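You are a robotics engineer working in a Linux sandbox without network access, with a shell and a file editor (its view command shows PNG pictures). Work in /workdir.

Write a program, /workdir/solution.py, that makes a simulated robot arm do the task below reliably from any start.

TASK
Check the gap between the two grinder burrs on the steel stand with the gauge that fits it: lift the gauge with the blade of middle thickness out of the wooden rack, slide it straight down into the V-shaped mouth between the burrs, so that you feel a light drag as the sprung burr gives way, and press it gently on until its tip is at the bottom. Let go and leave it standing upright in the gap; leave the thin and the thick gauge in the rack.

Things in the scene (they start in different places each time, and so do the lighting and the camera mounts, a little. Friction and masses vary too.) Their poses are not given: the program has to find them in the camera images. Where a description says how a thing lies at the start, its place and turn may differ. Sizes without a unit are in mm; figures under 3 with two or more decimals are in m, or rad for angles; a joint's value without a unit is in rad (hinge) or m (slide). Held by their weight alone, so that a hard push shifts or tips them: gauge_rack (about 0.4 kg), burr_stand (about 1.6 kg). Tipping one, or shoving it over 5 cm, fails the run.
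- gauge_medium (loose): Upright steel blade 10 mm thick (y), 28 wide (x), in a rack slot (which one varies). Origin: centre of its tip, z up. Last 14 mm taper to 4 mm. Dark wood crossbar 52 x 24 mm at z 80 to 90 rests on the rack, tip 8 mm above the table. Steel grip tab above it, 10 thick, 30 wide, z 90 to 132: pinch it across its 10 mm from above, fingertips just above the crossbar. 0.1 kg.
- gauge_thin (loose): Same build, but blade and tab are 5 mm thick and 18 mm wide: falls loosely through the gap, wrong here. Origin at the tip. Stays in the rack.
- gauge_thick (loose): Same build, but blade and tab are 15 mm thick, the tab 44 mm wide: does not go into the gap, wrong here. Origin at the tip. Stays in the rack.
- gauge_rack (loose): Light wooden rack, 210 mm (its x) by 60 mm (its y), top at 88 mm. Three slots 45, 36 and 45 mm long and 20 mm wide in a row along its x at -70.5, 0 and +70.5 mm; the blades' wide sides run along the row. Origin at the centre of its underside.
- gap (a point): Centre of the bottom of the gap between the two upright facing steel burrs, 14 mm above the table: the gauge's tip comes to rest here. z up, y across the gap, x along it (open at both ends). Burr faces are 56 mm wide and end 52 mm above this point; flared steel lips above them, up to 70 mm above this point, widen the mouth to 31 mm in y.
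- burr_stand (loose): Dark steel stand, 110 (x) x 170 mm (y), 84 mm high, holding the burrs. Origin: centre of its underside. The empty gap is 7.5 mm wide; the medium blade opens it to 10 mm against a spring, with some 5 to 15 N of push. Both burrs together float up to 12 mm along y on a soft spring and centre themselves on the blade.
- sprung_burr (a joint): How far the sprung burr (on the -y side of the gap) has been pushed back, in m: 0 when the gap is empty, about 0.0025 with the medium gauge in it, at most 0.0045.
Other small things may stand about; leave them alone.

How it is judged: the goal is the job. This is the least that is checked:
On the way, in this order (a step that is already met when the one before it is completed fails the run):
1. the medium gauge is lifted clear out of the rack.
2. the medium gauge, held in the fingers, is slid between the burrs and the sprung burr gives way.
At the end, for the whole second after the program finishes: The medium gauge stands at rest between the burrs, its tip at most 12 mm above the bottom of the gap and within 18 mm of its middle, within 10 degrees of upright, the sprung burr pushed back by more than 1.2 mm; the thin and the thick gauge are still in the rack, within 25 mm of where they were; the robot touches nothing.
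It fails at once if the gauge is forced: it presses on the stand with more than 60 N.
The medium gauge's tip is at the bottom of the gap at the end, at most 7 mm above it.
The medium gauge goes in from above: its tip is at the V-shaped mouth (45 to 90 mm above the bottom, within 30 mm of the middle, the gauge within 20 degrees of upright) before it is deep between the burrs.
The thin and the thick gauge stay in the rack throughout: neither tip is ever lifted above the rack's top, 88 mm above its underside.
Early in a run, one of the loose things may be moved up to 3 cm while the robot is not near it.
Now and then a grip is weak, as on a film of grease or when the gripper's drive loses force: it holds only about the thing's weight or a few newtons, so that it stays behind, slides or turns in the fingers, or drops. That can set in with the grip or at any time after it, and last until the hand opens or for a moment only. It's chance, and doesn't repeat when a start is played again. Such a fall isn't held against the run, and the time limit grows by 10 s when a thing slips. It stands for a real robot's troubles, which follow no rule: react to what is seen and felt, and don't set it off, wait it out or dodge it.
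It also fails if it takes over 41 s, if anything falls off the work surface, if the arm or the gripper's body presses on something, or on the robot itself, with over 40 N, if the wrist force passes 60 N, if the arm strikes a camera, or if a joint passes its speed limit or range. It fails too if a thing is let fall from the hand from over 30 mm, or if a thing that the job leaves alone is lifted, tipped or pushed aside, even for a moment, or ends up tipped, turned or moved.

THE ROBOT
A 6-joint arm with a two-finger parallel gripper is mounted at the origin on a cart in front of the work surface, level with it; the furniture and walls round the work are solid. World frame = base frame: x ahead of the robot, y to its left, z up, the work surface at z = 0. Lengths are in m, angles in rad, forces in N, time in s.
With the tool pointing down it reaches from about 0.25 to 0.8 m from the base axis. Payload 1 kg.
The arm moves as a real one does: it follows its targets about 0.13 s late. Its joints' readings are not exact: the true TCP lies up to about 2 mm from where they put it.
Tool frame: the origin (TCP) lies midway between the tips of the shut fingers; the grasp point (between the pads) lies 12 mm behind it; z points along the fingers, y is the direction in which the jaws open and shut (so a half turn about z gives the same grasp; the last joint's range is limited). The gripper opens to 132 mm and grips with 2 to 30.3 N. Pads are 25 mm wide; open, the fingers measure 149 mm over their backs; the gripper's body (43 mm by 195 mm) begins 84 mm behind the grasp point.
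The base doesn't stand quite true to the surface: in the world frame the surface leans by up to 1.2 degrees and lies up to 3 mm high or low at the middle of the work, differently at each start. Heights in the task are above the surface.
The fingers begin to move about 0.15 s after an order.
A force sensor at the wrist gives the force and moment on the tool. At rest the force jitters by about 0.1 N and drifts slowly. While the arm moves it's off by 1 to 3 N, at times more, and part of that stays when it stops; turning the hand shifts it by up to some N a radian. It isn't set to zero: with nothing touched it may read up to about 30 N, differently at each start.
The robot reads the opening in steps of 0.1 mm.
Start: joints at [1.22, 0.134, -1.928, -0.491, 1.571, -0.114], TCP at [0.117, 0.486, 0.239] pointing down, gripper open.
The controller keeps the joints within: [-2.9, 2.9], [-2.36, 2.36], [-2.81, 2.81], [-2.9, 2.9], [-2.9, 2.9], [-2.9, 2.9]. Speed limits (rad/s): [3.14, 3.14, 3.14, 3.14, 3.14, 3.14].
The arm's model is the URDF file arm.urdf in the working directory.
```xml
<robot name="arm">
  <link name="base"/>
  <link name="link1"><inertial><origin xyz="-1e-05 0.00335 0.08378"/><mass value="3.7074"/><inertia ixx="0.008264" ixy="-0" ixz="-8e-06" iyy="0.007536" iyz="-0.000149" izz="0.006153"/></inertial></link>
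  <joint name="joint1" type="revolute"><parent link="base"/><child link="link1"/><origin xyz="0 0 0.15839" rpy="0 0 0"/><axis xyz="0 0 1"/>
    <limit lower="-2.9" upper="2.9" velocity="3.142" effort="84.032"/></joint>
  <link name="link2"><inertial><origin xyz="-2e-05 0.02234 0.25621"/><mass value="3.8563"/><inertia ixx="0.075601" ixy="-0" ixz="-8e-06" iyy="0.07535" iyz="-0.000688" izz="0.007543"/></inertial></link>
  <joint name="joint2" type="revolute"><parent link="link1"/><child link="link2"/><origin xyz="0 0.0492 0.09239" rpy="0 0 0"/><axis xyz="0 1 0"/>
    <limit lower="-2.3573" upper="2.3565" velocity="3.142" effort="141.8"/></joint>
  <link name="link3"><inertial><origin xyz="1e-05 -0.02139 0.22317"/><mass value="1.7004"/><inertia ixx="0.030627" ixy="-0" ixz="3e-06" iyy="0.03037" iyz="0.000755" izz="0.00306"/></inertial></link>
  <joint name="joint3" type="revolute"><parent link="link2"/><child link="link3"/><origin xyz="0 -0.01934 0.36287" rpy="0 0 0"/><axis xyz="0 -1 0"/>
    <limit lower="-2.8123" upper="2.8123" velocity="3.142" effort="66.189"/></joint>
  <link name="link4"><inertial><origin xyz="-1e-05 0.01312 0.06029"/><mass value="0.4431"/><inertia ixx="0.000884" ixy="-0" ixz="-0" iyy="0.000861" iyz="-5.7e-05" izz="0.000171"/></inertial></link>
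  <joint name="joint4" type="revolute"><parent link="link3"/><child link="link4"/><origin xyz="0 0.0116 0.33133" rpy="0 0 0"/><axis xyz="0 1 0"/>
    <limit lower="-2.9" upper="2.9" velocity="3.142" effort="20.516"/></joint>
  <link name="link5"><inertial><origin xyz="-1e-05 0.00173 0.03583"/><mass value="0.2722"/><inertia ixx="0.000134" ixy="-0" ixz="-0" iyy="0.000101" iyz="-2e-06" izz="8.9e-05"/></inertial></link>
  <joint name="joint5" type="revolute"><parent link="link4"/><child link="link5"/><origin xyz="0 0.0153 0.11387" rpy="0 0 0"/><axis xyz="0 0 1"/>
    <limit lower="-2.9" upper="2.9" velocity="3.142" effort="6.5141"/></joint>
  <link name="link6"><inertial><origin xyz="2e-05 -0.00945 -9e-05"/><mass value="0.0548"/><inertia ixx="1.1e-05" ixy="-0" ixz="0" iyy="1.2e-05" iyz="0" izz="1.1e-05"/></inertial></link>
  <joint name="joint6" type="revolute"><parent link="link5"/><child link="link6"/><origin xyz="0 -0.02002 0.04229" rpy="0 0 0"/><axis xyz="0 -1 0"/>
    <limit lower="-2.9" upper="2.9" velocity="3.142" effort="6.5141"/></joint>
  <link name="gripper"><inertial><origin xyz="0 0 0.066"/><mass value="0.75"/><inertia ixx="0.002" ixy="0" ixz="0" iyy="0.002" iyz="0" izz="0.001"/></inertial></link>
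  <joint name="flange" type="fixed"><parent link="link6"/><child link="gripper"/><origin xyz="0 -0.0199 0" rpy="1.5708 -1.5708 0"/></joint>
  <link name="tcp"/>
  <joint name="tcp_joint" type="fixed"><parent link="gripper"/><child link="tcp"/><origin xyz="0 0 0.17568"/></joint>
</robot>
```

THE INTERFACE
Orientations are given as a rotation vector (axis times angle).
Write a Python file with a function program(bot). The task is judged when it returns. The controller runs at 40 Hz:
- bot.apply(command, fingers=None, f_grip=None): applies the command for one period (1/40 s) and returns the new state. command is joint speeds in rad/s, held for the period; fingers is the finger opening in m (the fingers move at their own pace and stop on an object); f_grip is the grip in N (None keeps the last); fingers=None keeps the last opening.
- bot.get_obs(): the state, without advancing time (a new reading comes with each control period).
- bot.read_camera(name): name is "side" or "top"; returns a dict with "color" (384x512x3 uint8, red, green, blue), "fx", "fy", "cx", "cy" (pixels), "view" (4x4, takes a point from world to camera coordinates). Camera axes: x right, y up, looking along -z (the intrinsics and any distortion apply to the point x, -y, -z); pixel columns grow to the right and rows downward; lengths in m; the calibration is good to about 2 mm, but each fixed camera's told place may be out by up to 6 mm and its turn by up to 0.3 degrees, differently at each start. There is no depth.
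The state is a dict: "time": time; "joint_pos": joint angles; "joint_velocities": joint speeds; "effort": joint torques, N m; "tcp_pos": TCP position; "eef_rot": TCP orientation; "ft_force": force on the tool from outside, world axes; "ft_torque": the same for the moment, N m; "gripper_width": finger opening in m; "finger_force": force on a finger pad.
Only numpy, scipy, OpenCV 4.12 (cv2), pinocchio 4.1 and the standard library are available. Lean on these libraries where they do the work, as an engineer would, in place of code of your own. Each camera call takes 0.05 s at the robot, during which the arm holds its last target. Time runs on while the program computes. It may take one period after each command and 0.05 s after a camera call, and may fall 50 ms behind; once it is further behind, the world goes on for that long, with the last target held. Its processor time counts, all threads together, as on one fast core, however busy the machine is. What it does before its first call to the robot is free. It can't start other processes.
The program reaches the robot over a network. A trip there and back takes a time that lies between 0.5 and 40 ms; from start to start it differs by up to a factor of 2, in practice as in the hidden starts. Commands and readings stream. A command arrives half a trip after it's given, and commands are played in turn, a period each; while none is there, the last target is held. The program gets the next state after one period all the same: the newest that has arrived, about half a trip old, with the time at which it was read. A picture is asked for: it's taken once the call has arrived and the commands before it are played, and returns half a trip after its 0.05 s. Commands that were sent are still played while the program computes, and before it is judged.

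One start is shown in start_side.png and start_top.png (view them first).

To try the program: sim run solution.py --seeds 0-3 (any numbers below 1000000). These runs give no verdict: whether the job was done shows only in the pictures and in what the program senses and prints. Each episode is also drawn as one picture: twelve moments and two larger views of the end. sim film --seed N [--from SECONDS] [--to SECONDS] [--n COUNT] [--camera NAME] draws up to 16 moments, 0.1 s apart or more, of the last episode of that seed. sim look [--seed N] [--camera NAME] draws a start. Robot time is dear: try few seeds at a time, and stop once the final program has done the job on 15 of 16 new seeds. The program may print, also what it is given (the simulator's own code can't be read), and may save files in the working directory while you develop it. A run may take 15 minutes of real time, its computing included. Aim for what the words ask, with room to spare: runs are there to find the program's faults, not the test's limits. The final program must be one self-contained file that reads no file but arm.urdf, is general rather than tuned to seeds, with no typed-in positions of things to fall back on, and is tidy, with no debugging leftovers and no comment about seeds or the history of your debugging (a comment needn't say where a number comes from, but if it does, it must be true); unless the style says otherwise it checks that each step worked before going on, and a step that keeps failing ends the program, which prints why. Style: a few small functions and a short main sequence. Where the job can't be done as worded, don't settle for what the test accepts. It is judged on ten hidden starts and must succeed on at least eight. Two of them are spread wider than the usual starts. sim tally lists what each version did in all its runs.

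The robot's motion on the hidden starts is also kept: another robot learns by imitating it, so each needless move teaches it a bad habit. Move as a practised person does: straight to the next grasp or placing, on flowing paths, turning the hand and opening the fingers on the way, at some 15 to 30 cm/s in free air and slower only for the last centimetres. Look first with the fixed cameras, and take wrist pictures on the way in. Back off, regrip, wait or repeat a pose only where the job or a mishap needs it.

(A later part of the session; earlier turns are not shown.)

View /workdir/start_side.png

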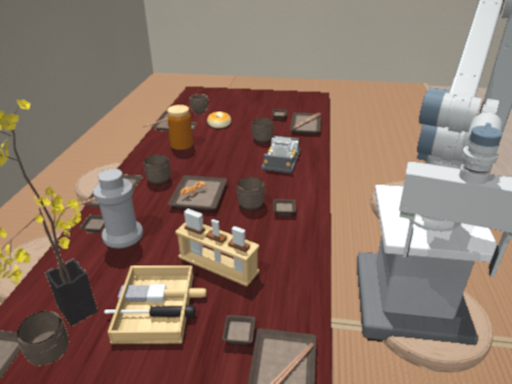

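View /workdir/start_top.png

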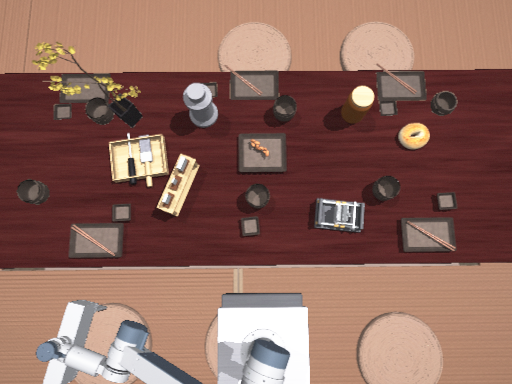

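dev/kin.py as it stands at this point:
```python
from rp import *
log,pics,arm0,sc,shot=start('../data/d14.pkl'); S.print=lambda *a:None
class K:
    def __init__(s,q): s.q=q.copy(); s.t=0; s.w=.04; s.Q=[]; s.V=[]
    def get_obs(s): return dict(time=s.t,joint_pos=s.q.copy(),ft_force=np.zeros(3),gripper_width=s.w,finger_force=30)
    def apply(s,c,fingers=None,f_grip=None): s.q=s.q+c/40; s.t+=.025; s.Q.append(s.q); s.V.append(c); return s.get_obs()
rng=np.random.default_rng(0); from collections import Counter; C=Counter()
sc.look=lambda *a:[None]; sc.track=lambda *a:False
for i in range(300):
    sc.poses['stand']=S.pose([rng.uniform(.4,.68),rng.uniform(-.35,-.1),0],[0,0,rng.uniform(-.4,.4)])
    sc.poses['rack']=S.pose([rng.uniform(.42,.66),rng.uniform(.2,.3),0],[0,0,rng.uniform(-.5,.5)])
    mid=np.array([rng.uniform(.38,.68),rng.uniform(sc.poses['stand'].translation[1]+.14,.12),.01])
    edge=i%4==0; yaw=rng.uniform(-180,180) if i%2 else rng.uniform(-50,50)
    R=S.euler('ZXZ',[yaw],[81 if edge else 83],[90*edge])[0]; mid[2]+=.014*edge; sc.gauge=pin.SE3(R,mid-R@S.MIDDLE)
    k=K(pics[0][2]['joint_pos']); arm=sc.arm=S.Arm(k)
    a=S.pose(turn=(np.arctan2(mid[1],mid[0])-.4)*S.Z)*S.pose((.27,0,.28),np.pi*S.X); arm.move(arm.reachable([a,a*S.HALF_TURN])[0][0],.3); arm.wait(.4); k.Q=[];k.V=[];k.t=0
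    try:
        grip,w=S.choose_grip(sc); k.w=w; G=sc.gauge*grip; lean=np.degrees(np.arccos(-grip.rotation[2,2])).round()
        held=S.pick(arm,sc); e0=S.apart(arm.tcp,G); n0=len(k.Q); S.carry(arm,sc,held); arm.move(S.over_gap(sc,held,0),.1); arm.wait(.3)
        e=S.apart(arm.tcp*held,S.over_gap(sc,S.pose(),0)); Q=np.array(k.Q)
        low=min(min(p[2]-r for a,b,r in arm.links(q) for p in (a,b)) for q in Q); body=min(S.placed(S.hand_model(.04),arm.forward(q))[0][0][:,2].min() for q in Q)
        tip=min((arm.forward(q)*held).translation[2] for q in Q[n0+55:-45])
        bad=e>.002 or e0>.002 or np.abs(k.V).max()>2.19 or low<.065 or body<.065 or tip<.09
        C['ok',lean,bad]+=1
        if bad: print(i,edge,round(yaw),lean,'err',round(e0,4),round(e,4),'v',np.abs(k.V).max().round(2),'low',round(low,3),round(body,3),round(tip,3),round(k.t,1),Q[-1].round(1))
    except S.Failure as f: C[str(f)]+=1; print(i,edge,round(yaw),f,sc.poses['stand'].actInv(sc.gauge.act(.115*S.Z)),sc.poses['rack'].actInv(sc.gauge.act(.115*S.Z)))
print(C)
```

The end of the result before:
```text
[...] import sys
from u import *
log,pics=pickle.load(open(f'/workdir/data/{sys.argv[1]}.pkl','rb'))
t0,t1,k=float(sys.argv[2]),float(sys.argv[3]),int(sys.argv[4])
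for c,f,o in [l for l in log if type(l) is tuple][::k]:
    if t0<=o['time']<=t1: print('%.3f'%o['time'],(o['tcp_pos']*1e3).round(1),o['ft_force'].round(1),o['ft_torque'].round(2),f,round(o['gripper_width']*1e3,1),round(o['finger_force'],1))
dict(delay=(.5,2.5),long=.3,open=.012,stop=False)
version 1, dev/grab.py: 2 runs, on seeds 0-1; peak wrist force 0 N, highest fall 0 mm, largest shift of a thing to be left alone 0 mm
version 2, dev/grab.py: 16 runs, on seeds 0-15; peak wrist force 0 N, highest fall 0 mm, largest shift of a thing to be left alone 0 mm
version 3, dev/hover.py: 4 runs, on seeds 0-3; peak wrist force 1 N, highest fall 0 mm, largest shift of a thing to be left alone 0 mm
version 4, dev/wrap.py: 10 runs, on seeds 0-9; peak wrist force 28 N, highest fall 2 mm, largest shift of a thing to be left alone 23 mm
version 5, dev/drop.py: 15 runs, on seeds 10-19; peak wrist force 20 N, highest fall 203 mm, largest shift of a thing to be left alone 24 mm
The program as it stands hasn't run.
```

```bash
cd /workdir && cat -n solution.py | sed -n 900,1000p; cat dev/rp.py
```

```bash
cd /workdir/dev && time python kin.py
```

```text
   900	        arm.wait(0.3)
   901	    raise Failure("the blade does not go into the gap")
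   902	
   903	
   904	def let_go(arm, distance=0.08):
   905	    """Open the fingers and draw them back off the tab."""
   906	    wide = arm.state["gripper_width"] > 0.027
   907	    arm.fingers, arm.holding = OPENING[0.03 if wide else 0.01], None
   908	    arm.wait(0.25)
   909	    arm.feel(drawn_back(arm.lead, distance), LIFT, PULL_FORCE)
   910	    arm.wait(0.25)
   911	
   912	
   913	def is_seated(scene):
   914	    """Look whether the gauge stands upright on the bottom of the gap."""
   915	    bottom = over_gap(scene, pose(), 0)
   916	    seen = scene.gauge_near(*scene.look("side"), bottom, bottom.rotation.T[::2], (15, 48), [0])
   917	    if seen is None:
   918	        raise Mishap("the gauge is not seen in the gap")
   919	    scene.gauge, (along, _, high) = seen, bottom.actInv(seen).translation
   920	    return abs(along) < 0.015 and high < 0.005 and angle_between(seen, bottom) < np.radians(8)
   921	
   922	
   923	def find_again(arm, scene):
   924	    """After a mishap: see whether the gauge has stayed where it was, else search for it."""
   925	    lost_at = arm.tcp.translation
   926	    let_go(arm, np.clip(0.18 - arm.lead.translation[2], 0, 0.08))
   927	    shot, = scene.look("side")
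   928	    scene.track(shot, "rack")
   929	    seen = scene.gauge_near(shot, scene.gauge, (X, Y), (9, 6))
   930	    if seen is not None:
   931	        scene.gauge = seen
   932	        return
   933	    bearing = np.arctan2(lost_at[1], lost_at[0]) - 0.4
   934	    aside = pose(turn=bearing * Z) * pose((0.27, 0, 0.28), np.pi * X)
   935	    aside, _ = arm.reachable([aside, aside * HALF_TURN])[0]
   936	    arm.move(raised(arm.lead, max(CARRY_HEIGHT - arm.lead.translation[2], 0)), LIFT)
   937	    arm.move(aside, TRAVEL)
   938	    arm.wait(0.3)
   939	    shots = scene.look(*CAMERAS)
   940	    for name in ("rack", "stand"):
   941	        scene.track(shots[0], name)
   942	    scene.gauge = scene.fallen_gauge(shots, lost_at)
   943	    print("found", scene.gauge.translation, scene.gauge.rotation[2])  #DBG
   944	
   945	
   946	def attempt(arm, scene):
   947	    """One try at the job from wherever the gauge is; True if it is done."""
   948	    held = pick(arm, scene)
   949	    if not (scene.is_at("stand", scene.gauge.translation) and scene.gauge.rotation[2, 2] > 0.95):
   950	        carry(arm, scene, held)
   951	    insert(arm, scene, held)
   952	    let_go(arm)
   953	    return is_seated(scene)
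   954	
   955	
   956	def program(bot):
   957	    np.set_printoptions(precision=4, suppress=True, linewidth=200)  #DBG
   958	    arm = Arm(bot)
   959	    try:
   960	        scene = Scene(arm)
   961	        for _ in range(ATTEMPTS):
   962	            try:
   963	                if attempt(arm, scene):
   964	                    print("Done: the medium gauge stands on the bottom of the gap.")
   965	                    return
   966	                print("The gauge does not stand right yet; gripping it again.")
   967	            except Mishap as what:
   968	                print(f"At {arm.state['time']:.1f} s {what}; looking for it again.")
   969	                find_again(arm, scene)
   970	        raise Failure(f"the gauge was not seated in {ATTEMPTS} attempts")
   971	    except (Failure, Mishap) as why:
   972	        print(f"Stopped: {why}.")
import sys,time; sys.path.insert(0,'/workdir')
from u import *
import solution as S, pinocchio as pin
class Replay:
    def __init__(s,pics): s.p=pics; s.k=0; s.o=pics[0][2]
    def get_obs(s): return s.o
    def read_camera(s,n):
        m,c,a,b=s.p[s.k]; assert m==n,(m,n); s.o=b; s.k+=1; return c
def start(fn):
    log,pics=pickle.load(open(fn,'rb')); r=Replay(pics); arm=S.Arm(r)
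    pr=S.__dict__.get('print'); S.print=lambda *a:None
    sc=S.Scene(arm)
    def shot(k):
        r.k=k; arm.state=pics[k][2]; return sc.look(pics[k][0])[0]
    sc.calibrate([shot(3),shot(4)]); del S.print
    return log,pics,arm,sc,shot
def overlay(sh,T,w=100,size=400):
    im,M=crop({'color':sh.image},sh.project(T.act(S.MIDDLE)),w,size)
    for C,_ in S.placed(S.MEDIUM,T):
        uv=sh.project(C)@M[:,:2].T+M[:,2]
        cv2.polylines(im,[uv[f].astype(np.int32) for f in S.FACES],True,(0,255,0))
    return im
```

```text
9 False 82 55.0 err 0.0 0.0 v 2.2 low -0.144 -0.115 0.088 8.1 [-0.2  0.9 -2.  -1.9  0.7  0.9]
19 False 89 55.0 err 0.0 0.0 v 2.2 low -0.339 -0.289 -0.013 10.8 [-0.2  1.  -1.2 -0.6  0.6  1.6]
86 False 43 the hand cannot get at the gauge and bring it to the gap [-0.0369  0.1114  0.016 ] [ 0.2239 -0.347   0.016 ]
96 True -26 40.0 err 0.0 0.0 v 2.2 low -0.297 -0.273 -0.127 9.9 [-0.2  1.2 -0.4  0.7  1.4 -0.2]
132 True 36 55.0 err 0.0 0.0 v 2.2 low -0.188 -0.155 -0.104 8.7 [-0.3  1.2 -0.5  0.9  1.6  0. ]
139 False 166 the hand cannot get at the gauge and bring it to the gap [-0.0342  0.3002  0.016 ] [-0.0354 -0.0439  0.016 ]
172 True 48 80.0 err 0.0 0.0 v 2.12 low 0.122 0.116 0.087 7.8 [-0.5  1.2 -0.6  1.1  1.1 -0.1]
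208 True -40 40.0 err 0.0 0.0 v 2.2 low -0.309 -0.296 -0.132 10.4 [-0.4  1.3 -0.2  0.7  1.3 -0.3]
224 True -40 the hand cannot get at the gauge and bring it to the gap [-0.3306  0.1401  0.0317] [-0.3074 -0.0394  0.0317]
228 True -34 40.0 err 0.0 0.0 v 2.2 low -0.216 -0.196 -0.09 8.8 [-0.2  1.2 -0.4  0.6  1.4 -0.2]
233 False -6 the hand cannot get at the gauge and bring it to the gap [-0.0735  0.072   0.016 ] [-0.1195 -0.2758  0.016 ]
238 False 16 the hand cannot get at the gauge and bring it to the gap [0.0649 0.0846 0.016 ] [-0.0091 -0.3043  0.016 ]
260 True 22 55.0 err 0.0 0.0 v 2.2 low -0.224 -0.205 -0.122 8.7 [-0.6  1.3 -0.2  1.   1.4 -0.1]
283 False 111 55.0 err 0.0 0.0 v 2.2 low -0.158 -0.154 0.088 6.9 [-0.6  0.7 -1.6 -0.2  2.4 -2.2]
Counter({('ok', np.float64(55.0), np.False_): 248, ('ok', np.float64(40.0), np.False_): 20, ('ok', np.float64(68.0), np.False_): 17, ('ok', np.float64(55.0), np.True_): 5, 'the hand cannot get at the gauge and bring it to the gap': 5, ('ok', np.float64(40.0), np.True_): 3, ('ok', np.float64(80.0), np.True_): 1, ('ok', np.float64(80.0), np.False_): 1})

real	0m24.673s
user	0m25.063s
sys	0m0.148s
```

```bash
cd /workdir/dev && sed -e 's/for i in range(300):/np.set_printoptions(precision=2,suppress=True)\nfor i in range(300):/' -e 's/^    k=K(/    if i not in (9,19,96,283): continue\n    k=K(/' kin.py > kin2.py && cat >> kin2.py <<'E'
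E
sed -i 's/^        C\[.ok.,lean,bad\]+=1/        print(n0); [print("  ",j,q,arm.forward(q).translation) for j,q in enumerate(Q) if j%12==0]/' kin2.py && python kin2.py
```

```text
111
   0 [-0.69 -0.65 -2.35 -0.13  1.57 -0.21] [ 0.24 -0.13  0.28]
   12 [-0.56 -0.44 -2.31 -0.28  1.57 -0.09] [ 0.3  -0.12  0.26]
   24 [-0.43 -0.14 -2.16 -0.37  1.58 -0.01] [ 0.38 -0.11  0.24]
   36 [-0.35  0.15 -1.91 -0.31  1.59  0.  ] [ 0.45 -0.1   0.21]
   48 [-0.28  0.44 -1.59 -0.15  1.59 -0.01] [ 0.53 -0.09  0.18]
   60 [-0.22  0.73 -1.19  0.06  1.57 -0.03] [ 0.61 -0.08  0.15]
   72 [-0.18  1.06 -0.67  0.31  1.56 -0.03] [ 0.68 -0.07  0.11]
   84 [-0.16  1.35 -0.25  0.46  1.56 -0.03] [ 0.72 -0.06  0.06]
   96 [-0.16  1.25 -0.54  0.27  1.56 -0.03] [ 0.7  -0.06  0.03]
   108 [-0.16  1.24 -0.62  0.2   1.56 -0.03] [ 0.7  -0.06  0.01]
   120 [-0.16  1.22 -0.57  0.28  1.56 -0.03] [ 0.7  -0.06  0.04]
   132 [-0.16  1.35 -0.2   0.69  1.56 -0.03] [ 0.67 -0.06  0.07]
   144 [-0.16  1.71 -0.11  1.35  1.56 -0.03] [ 0.46 -0.02 -0.03]
   156 [-0.16  1.8  -0.13  1.59  1.55 -0.03] [ 0.41 -0.01 -0.01]
   168 [-0.17  1.63 -0.32  1.49  1.53 -0.  ] [ 0.42 -0.03  0.02]
   180 [-0.18  1.42 -0.56  1.29  1.46  0.06] [ 0.43 -0.04  0.05]
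   192 [-0.18  1.14 -0.86  0.98  1.38  0.17] [ 0.44 -0.06  0.07]
   204 [-0.17  0.85 -1.21  0.58  1.27  0.3 ] [ 0.45 -0.08  0.1 ]
   216 [-0.16  0.58 -1.55  0.11  1.15  0.47] [ 0.47 -0.11  0.13]
   228 [-0.15  0.41 -1.85 -0.39  1.02  0.64] [ 0.48 -0.13  0.15]
   240 [-0.14  0.39 -2.04 -0.88  0.89  0.79] [ 0.5  -0.15  0.17]
   252 [-0.15  0.46 -2.11 -1.28  0.79  0.88] [ 0.51 -0.18  0.2 ]
   264 [-0.18  0.54 -2.08 -1.52  0.74  0.91] [ 0.53 -0.2   0.22]
   276 [-0.21  0.62 -2.03 -1.63  0.74  0.89] [ 0.54 -0.22  0.21]
   288 [-0.21  0.7  -2.03 -1.71  0.74  0.89] [ 0.54 -0.22  0.18]
   300 [-0.21  0.79 -2.02 -1.78  0.74  0.89] [ 0.54 -0.22  0.15]
   312 [-0.21  0.87 -2.   -1.84  0.74  0.89] [ 0.54 -0.22  0.12]
9 False 82 55.0 err 0.0 0.0 v 2.2 low -0.144 -0.115 0.088 8.1 [-0.2  0.9 -2.  -1.9  0.7  0.9]
238
   0 [-0.46 -0.65 -2.35 -0.13  1.57 -0.21] [ 0.26 -0.07  0.28]
   12 [-0.33 -0.44 -2.3  -0.27  1.58 -0.09] [ 0.32 -0.05  0.27]
   24 [-0.22 -0.11 -2.11 -0.29  1.6  -0.01] [ 0.39 -0.02  0.24]
   36 [-0.14  0.22 -1.79 -0.12  1.62  0.02] [0.47 0.01 0.21]
   48 [-0.07  0.57 -1.33  0.19  1.63  0.02] [0.54 0.03 0.19]
   60 [-0.02  0.96 -0.71  0.6   1.62  0.03] [0.61 0.06 0.16]
   72 [ 0.01  1.56 -0.26  1.24  1.61  0.04] [ 0.48  0.07 -0.  ]
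   84 [ 0.05  2.16 -0.1   1.6   1.6   0.05] [ 0.29  0.08 -0.14]
   96 [ 0.05  2.18 -0.1   1.6   1.6   0.05] [ 0.28  0.08 -0.14]
   108 [ 0.05  2.2  -0.1   1.6   1.6   0.05] [ 0.27  0.08 -0.15]
   120 [ 0.05  2.19 -0.1   1.6   1.6   0.05] [ 0.28  0.08 -0.15]
   132 [ 0.05  2.17 -0.1   1.6   1.6   0.06] [ 0.29  0.08 -0.14]
   144 [ 0.05  2.09 -0.1   1.6   1.6   0.06] [ 0.31  0.08 -0.12]
   156 [ 0.05  2.01 -0.1   1.6   1.6   0.06] [ 0.34  0.08 -0.09]
   168 [ 0.05  1.61 -0.35  1.05  1.6   0.06] [ 0.47  0.09 -0.07]
   180 [ 0.05  1.29 -0.68  0.53  1.6   0.06] [ 0.57  0.09 -0.04]
   192 [ 0.05  1.21 -0.8   0.32  1.6   0.06] [ 0.6   0.1  -0.02]
   204 [ 0.05  1.17 -0.82  0.18  1.6   0.06] [ 0.64  0.1  -0.01]
   216 [ 0.05  1.2  -0.74  0.15  1.6   0.06] [ 0.67  0.1  -0.  ]
   228 [ 0.05  1.28 -0.54  0.24  1.6   0.06] [0.7  0.1  0.01]
   240 [ 0.05  1.3  -0.49  0.28  1.6   0.06] [0.71 0.1  0.01]
   252 [ 0.05  1.54 -0.23  0.77  1.6   0.06] [ 0.59  0.09 -0.06]
   264 [ 0.05  1.97 -0.12  1.43  1.6   0.06] [ 0.36  0.08 -0.12]
   276 [ 0.05  2.17 -0.1   1.6   1.6   0.06] [ 0.28  0.08 -0.14]
   288 [ 0.05  2.13 -0.13  1.59  1.6   0.06] [ 0.29  0.08 -0.13]
   300 [ 0.    1.9  -0.38  1.49  1.54  0.13] [ 0.33  0.05 -0.08]
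   312 [-0.05  1.65 -0.54  1.36  1.42  0.29] [ 0.37  0.01 -0.03]
   324 [-0.07  1.33 -0.77  1.08  1.27  0.52] [ 0.42 -0.04  0.02]
   336 [-0.09  1.   -1.07  0.67  1.1   0.83] [ 0.47 -0.09  0.07]
   348 [-0.11  0.77 -1.32  0.23  0.93  1.17] [ 0.52 -0.13  0.11]
   360 [-0.14  0.69 -1.44 -0.15  0.77  1.46] [ 0.58 -0.18  0.16]
   372 [-0.18  0.74 -1.36 -0.36  0.65  1.63] [ 0.63 -0.23  0.2 ]
   384 [-0.22  0.85 -1.18 -0.41  0.61  1.63] [ 0.68 -0.27  0.21]
   396 [-0.22  0.9  -1.19 -0.47  0.61  1.63] [ 0.68 -0.27  0.18]
   408 [-0.22  0.94 -1.21 -0.53  0.61  1.63] [ 0.68 -0.27  0.15]
   420 [-0.22  0.99 -1.21 -0.58  0.61  1.63] [ 0.68 -0.27  0.12]
19 False 89 55.0 err 0.0 0.0 v 2.2 low -0.339 -0.289 -0.013 10.8 [-0.2  1.  -1.2 -0.6  0.6  1.6]
94
   0 [-0.46 -0.65 -2.36 -0.14  1.57 -0.21] [ 0.26 -0.07  0.28]
   12 [-0.37 -0.46 -2.35 -0.33  1.61 -0.19] [ 0.32 -0.05  0.26]
   24 [-0.33 -0.19 -2.32 -0.62  1.75 -0.43] [ 0.39 -0.03  0.23]
   36 [-0.33  0.1  -2.27 -0.89  1.97 -0.83] [ 0.46 -0.01  0.19]
   48 [-0.32  0.4  -2.15 -1.09  2.16 -1.19] [0.53 0.01 0.15]
   60 [-0.29  0.68 -1.98 -1.23  2.27 -1.35] [0.59 0.02 0.09]
   72 [-0.26  0.82 -1.92 -1.34  2.27 -1.32] [0.61 0.04 0.05]
   84 [-0.22  0.91 -1.88 -1.41  2.26 -1.27] [0.62 0.06 0.03]
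   96 [-0.22  0.91 -1.88 -1.41  2.26 -1.27] [0.61 0.06 0.03]
   108 [-0.22  0.78 -1.91 -1.31  2.26 -1.27] [0.61 0.06 0.08]
   120 [-0.22  0.63 -1.91 -1.16  2.26 -1.27] [0.62 0.06 0.14]
   132 [-0.22  0.49 -1.88 -1.    2.26 -1.27] [0.62 0.06 0.2 ]
   144 [-0.23  0.42 -1.81 -0.82  2.25 -1.26] [0.62 0.05 0.24]
   156 [-0.24  0.43 -1.61 -0.44  2.17 -1.19] [0.62 0.03 0.25]
   168 [-0.24  0.58 -1.2   0.12  2.03 -1.02] [0.63 0.   0.25]
   180 [-0.24  0.94 -0.58  0.77  1.91 -0.85] [ 0.62 -0.02  0.22]
   192 [-0.23  1.53 -0.2   1.41  1.78 -0.68] [ 0.49 -0.01  0.06]
   204 [-0.22  1.92 -0.1   1.6   1.56 -0.39] [ 0.38 -0.03 -0.05]
   216 [-0.22  2.   -0.1   1.6   1.45 -0.26] [ 0.35 -0.05 -0.09]
   228 [-0.23  2.06 -0.1   1.6   1.4  -0.21] [ 0.33 -0.06 -0.11]
   240 [-0.23  2.08 -0.1   1.6   1.4  -0.21] [ 0.32 -0.05 -0.11]
   252 [-0.23  2.04 -0.1   1.6   1.4  -0.21] [ 0.34 -0.06 -0.1 ]
   264 [-0.23  2.01 -0.1   1.6   1.4  -0.21] [ 0.34 -0.06 -0.09]
   276 [-0.23  1.96 -0.1   1.6   1.4  -0.21] [ 0.36 -0.06 -0.07]
   288 [-0.23  1.91 -0.1   1.6   1.4  -0.21] [ 0.38 -0.07 -0.06]
   300 [-0.23  1.77 -0.11  1.48  1.4  -0.21] [ 0.42 -0.08 -0.03]
   312 [-0.23  1.48 -0.34  1.13  1.4  -0.21] [ 0.5  -0.09  0.01]
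   324 [-0.23  1.32 -0.52  0.93  1.4  -0.21] [ 0.52 -0.1   0.03]
   336 [-0.23  1.21 -0.65  0.75  1.4  -0.21] [ 0.54 -0.11  0.04]
   348 [-0.23  1.13 -0.72  0.62  1.4  -0.21] [ 0.57 -0.11  0.06]
   360 [-0.23  1.09 -0.72  0.54  1.4  -0.21] [ 0.59 -0.12  0.08]
   372 [-0.23  1.1  -0.65  0.54  1.4  -0.21] [ 0.62 -0.12  0.09]
   384 [-0.23  1.17 -0.45  0.63  1.4  -0.21] [ 0.64 -0.13  0.11]
96 True -26 40.0 err 0.0 0.0 v 2.2 low -0.297 -0.273 -0.127 9.9 [-0.2  1.2 -0.4  0.7  1.4 -0.2]
111
   0 [-0.53 -0.65 -2.35 -0.13  1.57 -0.21] [ 0.26 -0.08  0.28]
   12 [-0.39 -0.45 -2.31 -0.28  1.57 -0.09] [ 0.31 -0.07  0.27]
   24 [-0.25 -0.15 -2.16 -0.36  1.56 -0.03] [ 0.39 -0.04  0.24]
   36 [-0.15  0.14 -1.91 -0.3   1.55 -0.07] [ 0.46 -0.01  0.21]
   48 [-0.06  0.43 -1.59 -0.14  1.52 -0.14] [0.54 0.01 0.19]
   60 [ 0.    0.72 -1.19  0.08  1.48 -0.21] [0.61 0.04 0.16]
   72 [ 0.05  1.06 -0.66  0.34  1.44 -0.26] [0.68 0.06 0.12]
   84 [ 0.07  1.4  -0.15  0.6   1.43 -0.27] [0.7  0.08 0.05]
   96 [ 0.06  1.26 -0.53  0.28  1.43 -0.28] [0.7  0.07 0.03]
   108 [ 0.06  1.25 -0.6   0.19  1.43 -0.28] [0.7  0.07 0.01]
   120 [ 0.06  1.23 -0.54  0.27  1.43 -0.28] [0.7  0.07 0.04]
   132 [ 0.06  1.4  -0.18  0.73  1.43 -0.28] [0.66 0.07 0.05]
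   144 [ 0.06  1.76 -0.11  1.39  1.43 -0.28] [ 0.44  0.05 -0.04]
   156 [ 0.06  1.81 -0.14  1.58  1.43 -0.28] [ 0.4   0.05 -0.02]
   168 [-0.01  1.6  -0.35  1.48  1.47 -0.41] [0.42 0.03 0.03]
   180 [-0.16  1.3  -0.64  1.22  1.64 -0.77] [0.45 0.   0.08]
   192 [-0.33  0.94 -1.03  0.82  1.89 -1.28] [ 0.47 -0.03  0.12]
   204 [-0.48  0.63 -1.4   0.4   2.17 -1.77] [ 0.5  -0.06  0.16]
   216 [-0.58  0.48 -1.59  0.1   2.37 -2.1 ] [ 0.54 -0.1   0.2 ]
   228 [-0.62  0.51 -1.55  0.02  2.43 -2.2 ] [ 0.57 -0.13  0.21]
   240 [-0.62  0.56 -1.59 -0.06  2.43 -2.2 ] [ 0.57 -0.13  0.18]
   252 [-0.62  0.6  -1.61 -0.13  2.43 -2.2 ] [ 0.57 -0.13  0.15]
   264 [-0.62  0.65 -1.64 -0.21  2.43 -2.2 ] [ 0.57 -0.13  0.12]
283 False 111 55.0 err 0.0 0.0 v 2.2 low -0.158 -0.154 0.088 6.9 [-0.6  0.7 -1.6 -0.2  2.4 -2.2]
Counter()
```

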